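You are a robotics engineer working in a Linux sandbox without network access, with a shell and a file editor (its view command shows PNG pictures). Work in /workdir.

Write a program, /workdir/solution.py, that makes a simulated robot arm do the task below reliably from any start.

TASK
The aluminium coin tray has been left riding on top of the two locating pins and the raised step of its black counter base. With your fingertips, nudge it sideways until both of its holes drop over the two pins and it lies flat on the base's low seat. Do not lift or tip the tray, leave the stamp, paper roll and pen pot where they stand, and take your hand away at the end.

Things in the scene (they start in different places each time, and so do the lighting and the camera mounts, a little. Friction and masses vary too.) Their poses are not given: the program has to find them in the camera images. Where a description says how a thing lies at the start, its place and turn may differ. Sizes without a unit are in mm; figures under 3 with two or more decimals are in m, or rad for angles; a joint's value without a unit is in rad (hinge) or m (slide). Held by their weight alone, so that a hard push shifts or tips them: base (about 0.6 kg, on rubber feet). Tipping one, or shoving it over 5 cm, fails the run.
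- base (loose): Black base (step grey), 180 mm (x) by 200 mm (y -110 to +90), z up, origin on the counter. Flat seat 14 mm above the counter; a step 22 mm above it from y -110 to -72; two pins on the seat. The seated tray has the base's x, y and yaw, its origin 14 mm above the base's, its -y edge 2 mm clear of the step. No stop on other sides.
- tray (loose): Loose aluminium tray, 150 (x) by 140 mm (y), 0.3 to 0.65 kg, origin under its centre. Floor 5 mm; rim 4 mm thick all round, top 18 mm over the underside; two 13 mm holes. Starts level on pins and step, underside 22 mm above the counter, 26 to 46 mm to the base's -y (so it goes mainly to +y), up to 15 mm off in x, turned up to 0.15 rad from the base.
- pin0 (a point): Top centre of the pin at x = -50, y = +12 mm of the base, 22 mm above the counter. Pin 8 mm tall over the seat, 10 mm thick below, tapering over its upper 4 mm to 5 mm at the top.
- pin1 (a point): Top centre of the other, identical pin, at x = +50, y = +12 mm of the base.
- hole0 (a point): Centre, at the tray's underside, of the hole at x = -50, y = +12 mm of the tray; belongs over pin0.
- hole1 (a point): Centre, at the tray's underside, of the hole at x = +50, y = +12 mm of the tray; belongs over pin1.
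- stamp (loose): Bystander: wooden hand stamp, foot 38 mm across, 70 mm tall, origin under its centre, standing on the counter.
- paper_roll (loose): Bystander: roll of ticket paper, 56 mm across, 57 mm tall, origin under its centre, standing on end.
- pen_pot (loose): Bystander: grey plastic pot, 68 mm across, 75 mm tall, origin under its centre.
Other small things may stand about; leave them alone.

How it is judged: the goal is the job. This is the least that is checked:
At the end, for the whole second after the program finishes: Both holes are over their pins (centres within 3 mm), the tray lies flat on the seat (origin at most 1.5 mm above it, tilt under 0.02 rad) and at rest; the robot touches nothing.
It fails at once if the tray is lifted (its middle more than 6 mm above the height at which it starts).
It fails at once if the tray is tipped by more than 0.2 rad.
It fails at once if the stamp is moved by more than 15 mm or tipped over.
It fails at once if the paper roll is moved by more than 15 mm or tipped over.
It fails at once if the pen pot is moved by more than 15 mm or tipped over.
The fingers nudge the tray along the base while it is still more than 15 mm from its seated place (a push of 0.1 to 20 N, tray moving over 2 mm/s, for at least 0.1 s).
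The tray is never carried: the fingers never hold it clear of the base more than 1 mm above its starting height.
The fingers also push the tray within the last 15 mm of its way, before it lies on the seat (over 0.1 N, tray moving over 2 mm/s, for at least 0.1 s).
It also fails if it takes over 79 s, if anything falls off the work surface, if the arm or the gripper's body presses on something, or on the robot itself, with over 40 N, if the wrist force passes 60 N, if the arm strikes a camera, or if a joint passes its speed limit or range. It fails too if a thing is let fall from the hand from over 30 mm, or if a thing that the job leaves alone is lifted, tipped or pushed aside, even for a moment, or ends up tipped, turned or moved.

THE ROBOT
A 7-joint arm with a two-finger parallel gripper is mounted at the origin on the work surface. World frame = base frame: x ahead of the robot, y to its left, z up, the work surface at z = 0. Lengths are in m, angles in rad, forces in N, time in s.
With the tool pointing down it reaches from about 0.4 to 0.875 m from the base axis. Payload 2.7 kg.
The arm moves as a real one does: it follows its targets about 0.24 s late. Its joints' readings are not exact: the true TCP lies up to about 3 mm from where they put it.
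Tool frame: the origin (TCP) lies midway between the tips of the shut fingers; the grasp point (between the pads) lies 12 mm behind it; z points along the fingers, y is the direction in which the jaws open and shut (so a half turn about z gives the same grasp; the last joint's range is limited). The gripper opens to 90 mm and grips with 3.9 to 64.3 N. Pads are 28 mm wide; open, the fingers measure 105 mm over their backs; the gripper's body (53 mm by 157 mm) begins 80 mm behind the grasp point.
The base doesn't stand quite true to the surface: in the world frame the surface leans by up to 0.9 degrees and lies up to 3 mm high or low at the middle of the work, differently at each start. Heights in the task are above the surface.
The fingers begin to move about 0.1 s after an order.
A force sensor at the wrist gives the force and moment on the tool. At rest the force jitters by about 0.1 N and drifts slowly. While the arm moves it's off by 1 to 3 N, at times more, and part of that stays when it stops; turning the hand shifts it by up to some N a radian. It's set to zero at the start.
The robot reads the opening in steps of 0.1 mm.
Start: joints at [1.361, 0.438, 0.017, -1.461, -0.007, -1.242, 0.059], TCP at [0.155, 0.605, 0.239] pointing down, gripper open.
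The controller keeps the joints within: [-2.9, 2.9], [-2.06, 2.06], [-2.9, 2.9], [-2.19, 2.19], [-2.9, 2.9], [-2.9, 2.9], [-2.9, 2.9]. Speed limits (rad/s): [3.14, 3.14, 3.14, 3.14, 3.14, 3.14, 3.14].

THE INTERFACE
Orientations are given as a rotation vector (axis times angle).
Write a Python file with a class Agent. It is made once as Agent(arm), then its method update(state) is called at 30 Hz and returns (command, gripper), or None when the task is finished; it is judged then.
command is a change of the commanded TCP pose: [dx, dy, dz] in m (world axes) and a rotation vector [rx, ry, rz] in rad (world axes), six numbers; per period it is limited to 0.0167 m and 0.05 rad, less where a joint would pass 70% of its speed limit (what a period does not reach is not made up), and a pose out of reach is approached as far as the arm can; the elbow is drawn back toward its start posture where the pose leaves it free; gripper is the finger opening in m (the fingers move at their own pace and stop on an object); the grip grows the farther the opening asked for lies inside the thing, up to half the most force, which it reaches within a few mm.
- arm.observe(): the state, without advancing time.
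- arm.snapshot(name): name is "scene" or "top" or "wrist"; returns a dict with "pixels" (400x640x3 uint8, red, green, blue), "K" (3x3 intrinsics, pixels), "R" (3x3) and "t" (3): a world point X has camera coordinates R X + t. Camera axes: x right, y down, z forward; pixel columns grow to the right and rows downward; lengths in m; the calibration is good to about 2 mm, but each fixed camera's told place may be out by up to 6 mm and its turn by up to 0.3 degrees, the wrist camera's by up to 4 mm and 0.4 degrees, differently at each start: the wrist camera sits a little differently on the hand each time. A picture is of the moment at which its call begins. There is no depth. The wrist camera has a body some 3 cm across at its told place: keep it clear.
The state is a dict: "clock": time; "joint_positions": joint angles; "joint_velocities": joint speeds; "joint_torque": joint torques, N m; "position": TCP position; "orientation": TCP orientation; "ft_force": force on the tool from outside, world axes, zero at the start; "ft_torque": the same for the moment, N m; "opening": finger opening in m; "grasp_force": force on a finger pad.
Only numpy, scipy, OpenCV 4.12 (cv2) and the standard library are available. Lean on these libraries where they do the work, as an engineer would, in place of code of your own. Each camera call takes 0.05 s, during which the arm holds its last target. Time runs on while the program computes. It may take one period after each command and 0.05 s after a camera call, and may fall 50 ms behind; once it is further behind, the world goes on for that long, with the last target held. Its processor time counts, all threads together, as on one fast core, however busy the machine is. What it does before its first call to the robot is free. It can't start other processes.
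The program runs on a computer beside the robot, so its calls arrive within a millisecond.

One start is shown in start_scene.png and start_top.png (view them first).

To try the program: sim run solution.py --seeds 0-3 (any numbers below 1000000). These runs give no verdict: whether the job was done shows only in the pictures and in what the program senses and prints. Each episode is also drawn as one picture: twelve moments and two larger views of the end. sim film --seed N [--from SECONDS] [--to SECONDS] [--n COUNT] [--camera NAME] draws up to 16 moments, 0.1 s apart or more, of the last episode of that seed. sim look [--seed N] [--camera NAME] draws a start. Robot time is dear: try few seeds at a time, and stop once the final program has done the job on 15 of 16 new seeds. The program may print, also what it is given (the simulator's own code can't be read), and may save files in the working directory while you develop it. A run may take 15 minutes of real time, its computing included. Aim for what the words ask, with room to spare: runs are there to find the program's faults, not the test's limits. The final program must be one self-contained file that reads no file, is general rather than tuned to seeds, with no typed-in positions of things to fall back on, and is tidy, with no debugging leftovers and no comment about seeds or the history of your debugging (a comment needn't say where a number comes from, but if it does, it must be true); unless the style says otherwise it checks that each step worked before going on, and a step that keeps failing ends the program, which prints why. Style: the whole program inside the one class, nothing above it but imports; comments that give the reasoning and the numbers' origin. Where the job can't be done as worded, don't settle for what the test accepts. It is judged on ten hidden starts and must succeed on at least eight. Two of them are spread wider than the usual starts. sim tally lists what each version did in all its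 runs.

View /workdir/start_scene.png

View /workdir/start_top.png

```bash
cd /workdir; ls -la; sim --help; sim run --help; sim look --help; sim film --help; nproc; python3 -V
```

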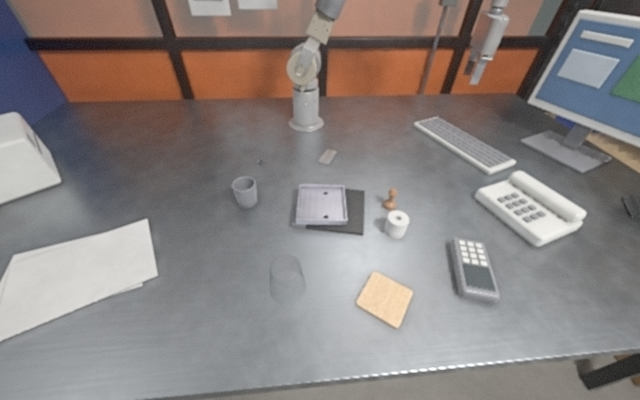

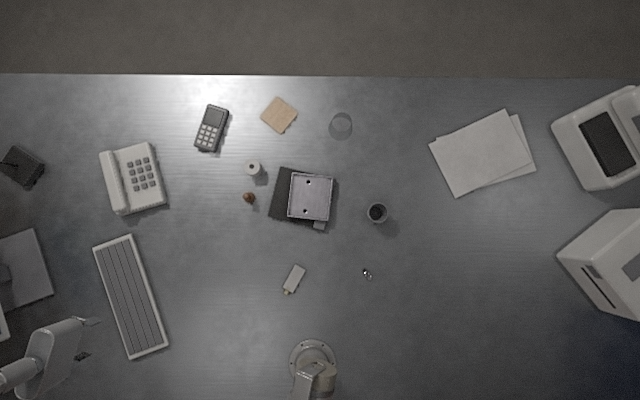

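```text
total 660
drwxr-xr-x  3 agent agent   4096 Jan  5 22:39 .
drwxr-xr-x 23 root  root    4096 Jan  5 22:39 ..
drwxr-xr-x  2 agent agent   4096 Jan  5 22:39 pics
-rw-r--r--  1 agent agent 329207 Jan  1  1970 start_scene.png
-rw-r--r--  1 agent agent 330086 Jan  1  1970 start_top.png
usage: sim [-h] {run,look,film,tally} ...

positional arguments:
  {run,look,film,tally}

options:
  -h, --help            show this help message and exit
usage: sim run [-h] [--seeds SEEDS] [--film] program

positional arguments:
  program

options:
  -h, --help     show this help message and exit
  --seeds SEEDS
  --film
usage: sim look [-h] [--seed SEED] [--camera CAMERA]

options:
  -h, --help       show this help message and exit
  --seed SEED
  --camera CAMERA
usage: sim film [-h] [--seed SEED] [--from START] [--to STOP] [--n N]
                [--camera CAMERA]

options:
  -h, --help       show this help message and exit
  --seed SEED
  --from START
  --to STOP
  --n N
  --camera CAMERA
4
Python 3.13.15
```

```bash
cd /workdir; ls -la . pics; sim tally; for s in 1 2 3 4; do sim look --seed $s --camera top; done; sim look --seed 1 --camera wrist; ls pics
```

```text
.:
total 660
drwxr-xr-x  3 agent agent   4096 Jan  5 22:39 .
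drwxr-xr-x 23 root  root    4096 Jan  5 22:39 ..
drwxr-xr-x  2 agent agent   4096 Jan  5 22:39 pics
-rw-r--r--  1 agent agent 329207 Jan  1  1970 start_scene.png
-rw-r--r--  1 agent agent 330086 Jan  1  1970 start_top.png

pics:
total 8
drwxr-xr-x 2 agent agent 4096 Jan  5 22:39 .
drwxr-xr-x 3 agent agent 4096 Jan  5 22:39 ..
no runs yet
picture: /workdir/pics/look_1.png
picture: /workdir/pics/look_2.png
picture: /workdir/pics/look_3.png
picture: /workdir/pics/look_4.png
picture: /workdir/pics/look_5.png
look_1.png
look_2.png
look_3.png
look_4.png
look_5.png
```

```bash
cd /workdir; python3 -c "
import cv2,numpy as np
a=[cv2.imread(f'pics/look_{i}.png') for i in range(1,6)]
print([x.shape for x in a])
cv2.imwrite('m.png',np.vstack([np.hstack(a[:2]),np.hstack(a[2:4])]))"
```

View /workdir/m.png

View /workdir/pics/look_5.png

```text
[(400, 640, 3), (400, 640, 3), (400, 640, 3), (400, 640, 3), (400, 640, 3)]
```

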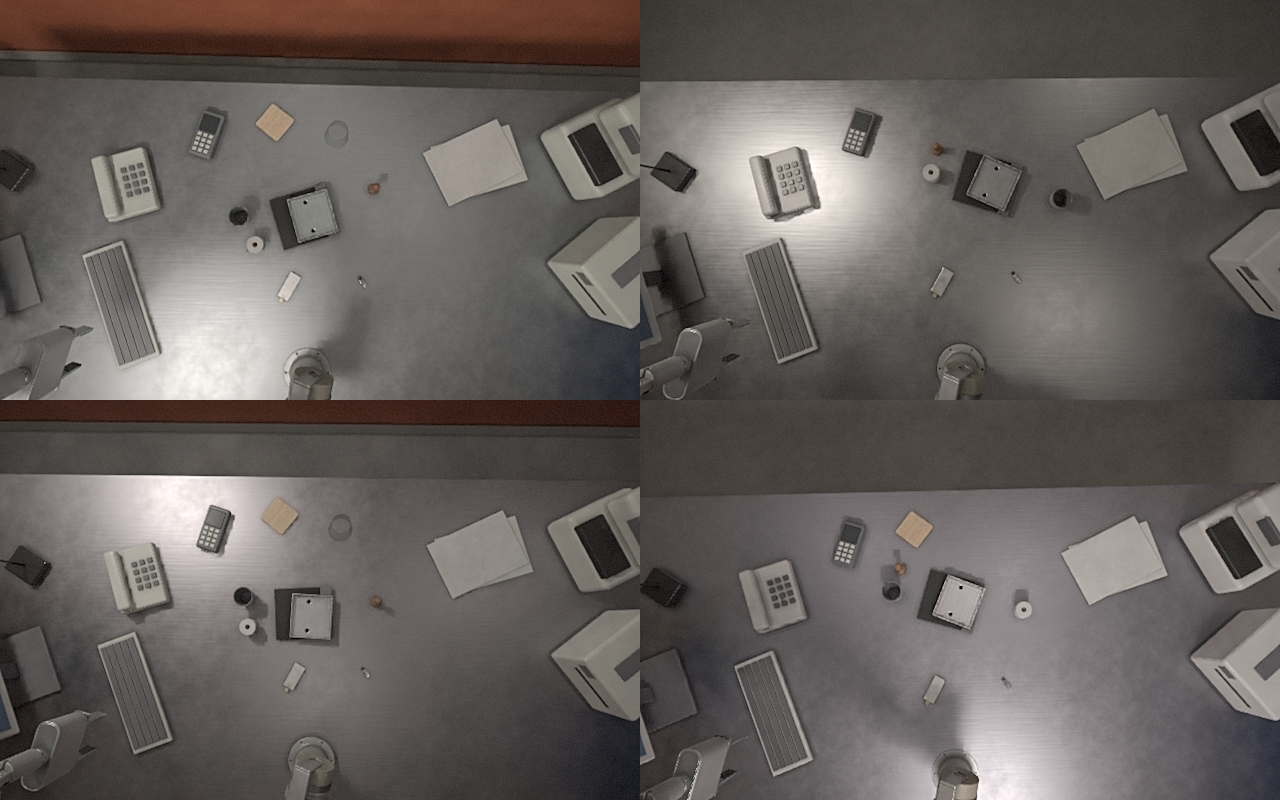

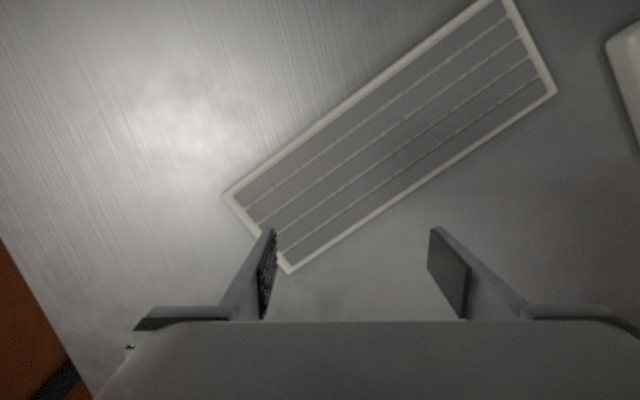

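```bash
cd /workdir; mkdir -p d; cat > p0.py <<'E'
import numpy as np, pickle, time
from scipy.spatial.transform import Rotation as Ro
class Agent:
    def __init__(s,arm): s.arm=arm
    def update(s,st):
        np.set_printoptions(precision=4,suppress=True)
        print(st)
        o={}
        for n in ['top','scene','wrist']:
            c=s.arm.snapshot(n); o[n]=c
            R=np.array(c['R']);t=np.array(c['t'])
            print(n,c['K'],R,-R.T@t)
        T=Ro.from_rotvec(st['orientation']).as_matrix()
        print('tool',T,'cam in tool',T.T@(-R.T@t-st['position']),T.T@R.T)
        pickle.dump(o,open('d/p0.pkl','wb'))
        return None
E
sim run p0.py --seeds 1; ls d pics
```

```text
seed 1: ran (1.45 s)
  peaks (forces smoothed over 0.04 s; joint_speed as a share of its limit): {'wrist_N': 0.02, 'joint_speed': 0.0}
  printed:
    {'clock': 0.0, 'joint_positions': array([ 1.3611,  0.4393,  0.0166, -1.4623, -0.0073, -1.2418,  0.0585]), 'joint_velocities': array([-0.0015, -0.0001,  0.0021,  0.0012,  0.0011,  0.0025,  0.0012]), 'joint_torque': array([ -0.393 , -36.5392,  -1.1908,  11.4324,  -0.5522,   0.0033,
             0.0263]), 'position': array([0.155 , 0.6051, 0.2376]), 'orientation': array([ 2.4811,  1.9255, -0.0021]), 'ft_force': array([0., 0., 0.]), 'ft_torque': array([ 0.0022, -0.0051,  0.0015]), 'grasp_force': 0.0, 'opening': 0.089587}
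    top [[355.552    0.     319.8267]
     [  0.     355.552  202.999 ]
     [  0.       0.       1.    ]] [[ 0.0146 -0.9996  0.0247]
     [-0.9969 -0.0165 -0.0765]
     [ 0.0769 -0.0235 -0.9968]] [ 0.4693 -0.0003  1.2322]
    scene [[265.409    0.     318.086 ]
     [  0.     265.409  200.0106]
     [  0.       0.       1.    ]] [[ 0.0373  0.9992 -0.0147]
     [ 0.7183 -0.0371 -0.6948]
     [-0.6948  0.0154 -0.7191]] [ 1.1023 -0.0386  0.5759]
    wrist [[326.5552   0.     320.255 ]
     [  0.     326.5552 194.7881]
     [  0.       0.       1.    ]] [[ 0.9688 -0.2477 -0.0005]
     [-0.2381 -0.9318  0.2741]
     [-0.0683 -0.2654 -0.9617]] [0.1545 0.6887 0.417 ]
    tool [[ 0.2482  0.9687 -0.0005]
     [ 0.9687 -0.2482 -0.0016]
     [-0.0017 -0.0001 -1.    ]] cam in tool [ 0.0806 -0.0213 -0.1795] [[ 0.0005 -0.9622 -0.2725]
     [ 1.      0.0006 -0.0002]
     [ 0.0004 -0.2725  0.9622]]
1 run
d:
p0.pkl

pics:
look_1.png
look_2.png
look_3.png
look_4.png
look_5.png
```

```bash
cd /workdir; for s in 5 6 7 8 9 10 11 12 13 14 15 16; do sim look --seed $s --camera top >/dev/null; done; python3 -c "
import cv2,numpy as np
a=[cv2.resize(cv2.imread(f'pics/look_{i}.png')[130:270,230:410],None,fx=2.2,fy=2.2,interpolation=cv2.INTER_CUBIC) for i in [1,2,3,4]+list(range(6,18))]
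cv2.imwrite('m.png',np.vstack([np.hstack(a[i:i+4]) for i in range(0,16,4)]))"
```

View /workdir/m.png

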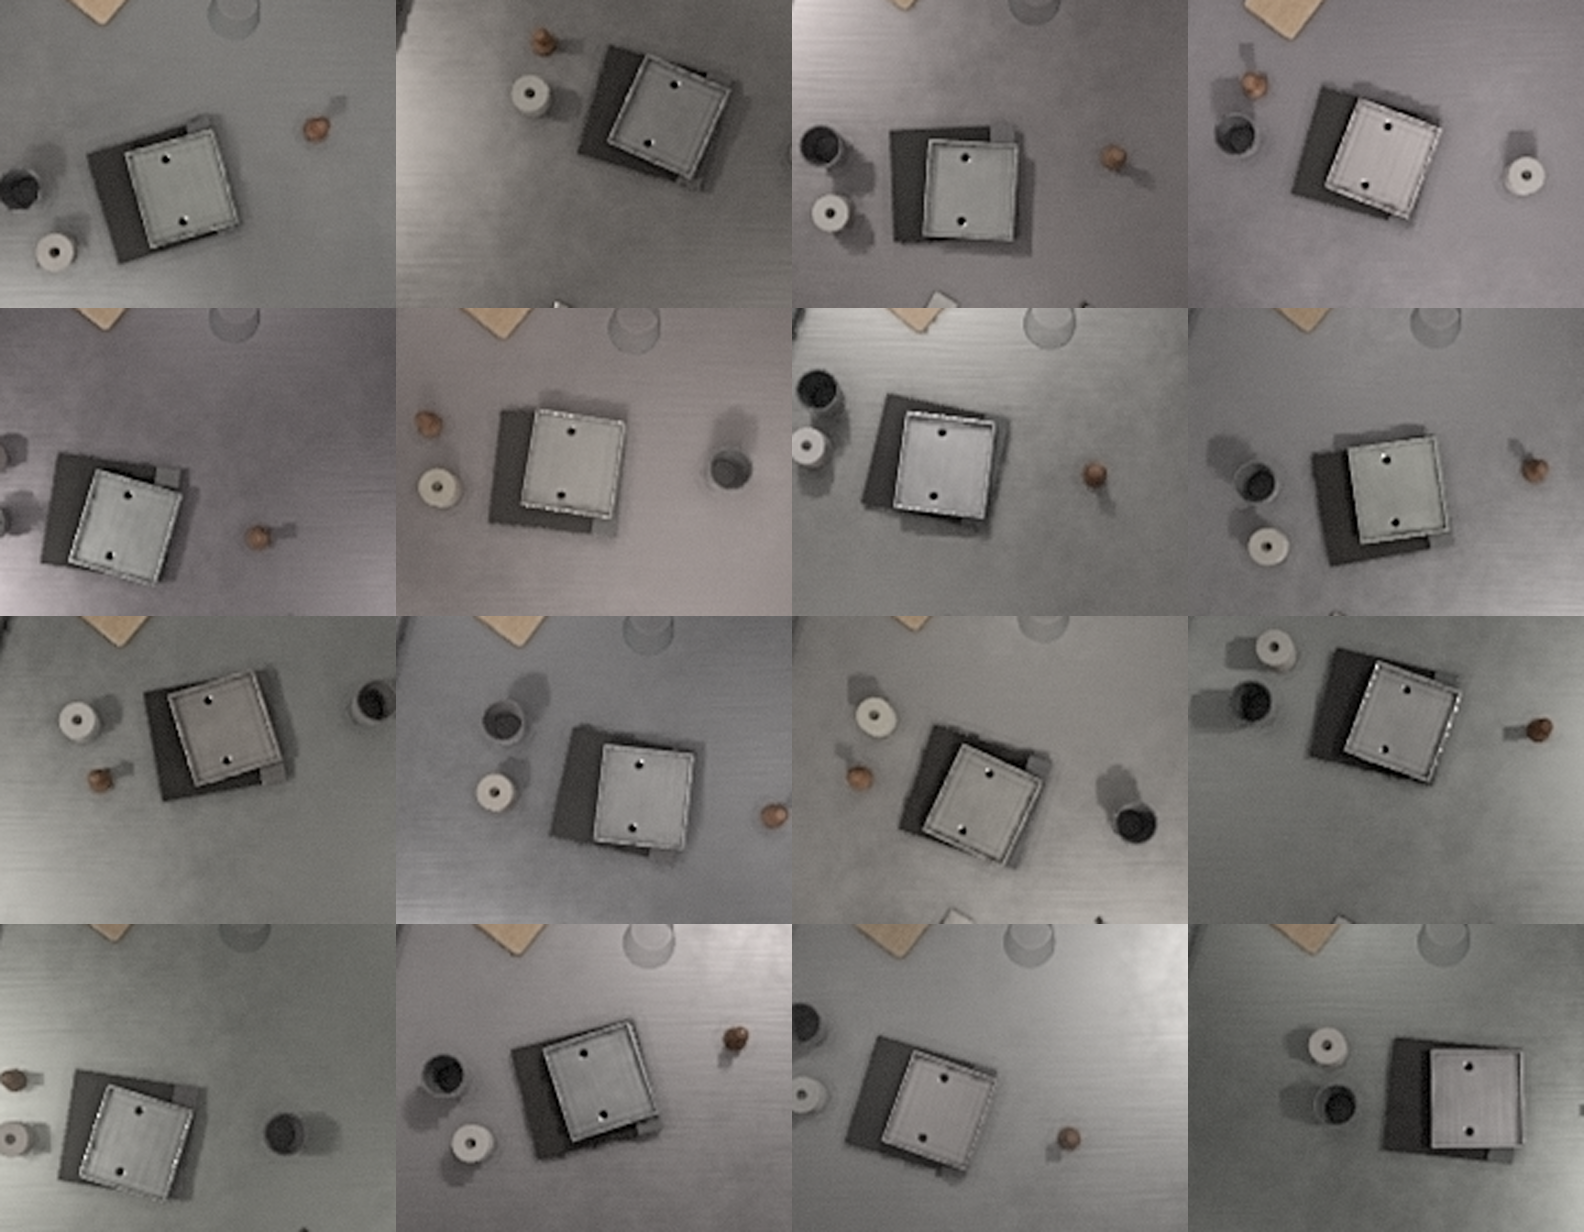

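```bash
cd /workdir; cat > coarse.py <<'E'
import numpy as np, cv2
def coarse(cam):
    px=0.004; x0,y0=0.25,-0.45; nx,ny=175,225
    g=np.log(cv2.cvtColor(cam['pixels'],cv2.COLOR_RGB2GRAY).astype(np.float32)+10)
    K,R,t=[np.asarray(cam[k]) for k in 'KRt']
    H=K@np.column_stack([R[:,0]*px,R[:,1]*px,R@[x0,y0,0.025]+t])
    m=cv2.warpPerspective(g,H,(nx,ny),flags=cv2.INTER_LINEAR|cv2.WARP_INVERSE_MAP,borderMode=cv2.BORDER_REPLICATE)
    def band(a): return cv2.GaussianBlur(a,(0,0),0.8)-cv2.GaussianBlur(a,(0,0),5)
    m=band(m)
    n=36
    u,v=np.meshgrid(np.arange(-n,n+1)*px,np.arange(-n,n+1)*px)
    res=[]
    for yaw in np.arange(-np.pi,np.pi,np.pi/30):
        c,s=np.cos(yaw),np.sin(yaw)
        x,y=c*u+s*v,-s*u+c*v
        T=np.zeros(u.shape,np.float32)
        T[(abs(x)<.09)&(y>-.072)&(y<.09)]=-1
        T[(abs(x)<.075)&(abs(y+.036)<.07)]=.3
        r=cv2.matchTemplate(m,band(T),cv2.TM_CCOEFF_NORMED)
        _,b,_,l=cv2.minMaxLoc(r)
        res.append((b,x0+(l[0]+n)*px,y0+(l[1]+n)*px,yaw))
    return sorted(res,reverse=True)
if __name__=='__main__':
    import pickle,time
    cam=pickle.load(open('d/p0.pkl','rb'))['top']
    for i in [1,2,3,4]+list(range(6,18)):
        cam['pixels']=cv2.imread(f'pics/look_{i}.png')[:,:,::-1].copy()
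        t=time.time();r=coarse(cam)
        o=[q for q in r if np.hypot(q[1]-r[0][1],q[2]-r[0][2])>.03 or abs(q[3]-r[0][3])>.6][0]
        print(i,np.round(r[0],3),np.round(o,3),round(time.time()-t,2))
E
python3 coarse.py
```

```text
1 [0.827 0.514 0.03  0.314] [ 0.525  0.534 -0.034 -2.827] 0.04
2 [ 0.656  0.642 -0.11  -0.314] [ 0.548  0.622 -0.174  2.723] 0.04
3 [0.743 0.522 0.034 0.   ] [ 0.467  0.518 -0.03   3.037] 0.03
4 [ 0.78   0.578  0.01  -0.314] [ 0.485  0.558 -0.054  2.827] 0.03
6 [ 0.62   0.482  0.114 -0.209] [ 0.455  0.506  0.07  -1.885] 0.04
7 [ 0.649  0.574  0.038 -0.105] [0.474 0.574 0.162 3.037] 0.04
8 [ 0.686  0.574  0.074 -0.105] [0.566 0.566 0.01  3.037] 0.03
9 [ 0.721  0.522 -0.014  0.209] [ 0.401  0.486  0.106 -2.932] 0.03
10 [ 0.696  0.63  -0.038  0.314] [ 0.427  0.606 -0.082  1.885] 0.03
11 [ 0.772  0.538 -0.07  -0.105] [ 0.553  0.53  -0.138  3.037] 0.04
12 [ 0.691  0.534  0.01  -0.419] [0.415 0.586 0.122 2.723] 0.03
13 [ 0.786  0.662 -0.018 -0.314] [ 0.453  0.646 -0.07   2.827] 0.04
14 [ 0.561  0.482  0.098 -0.314] [ 0.448  0.51   0.058 -1.885] 0.04
15 [ 0.779  0.558 -0.006  0.314] [ 0.42   0.566 -0.034 -2.827] 0.03
16 [ 0.787  0.534  0.082 -0.314] [0.466 0.522 0.05  2.827] 0.03
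17 [ 0.669  0.542 -0.134  0.   ] [ 0.417  0.506 -0.174  1.571] 0.03
```

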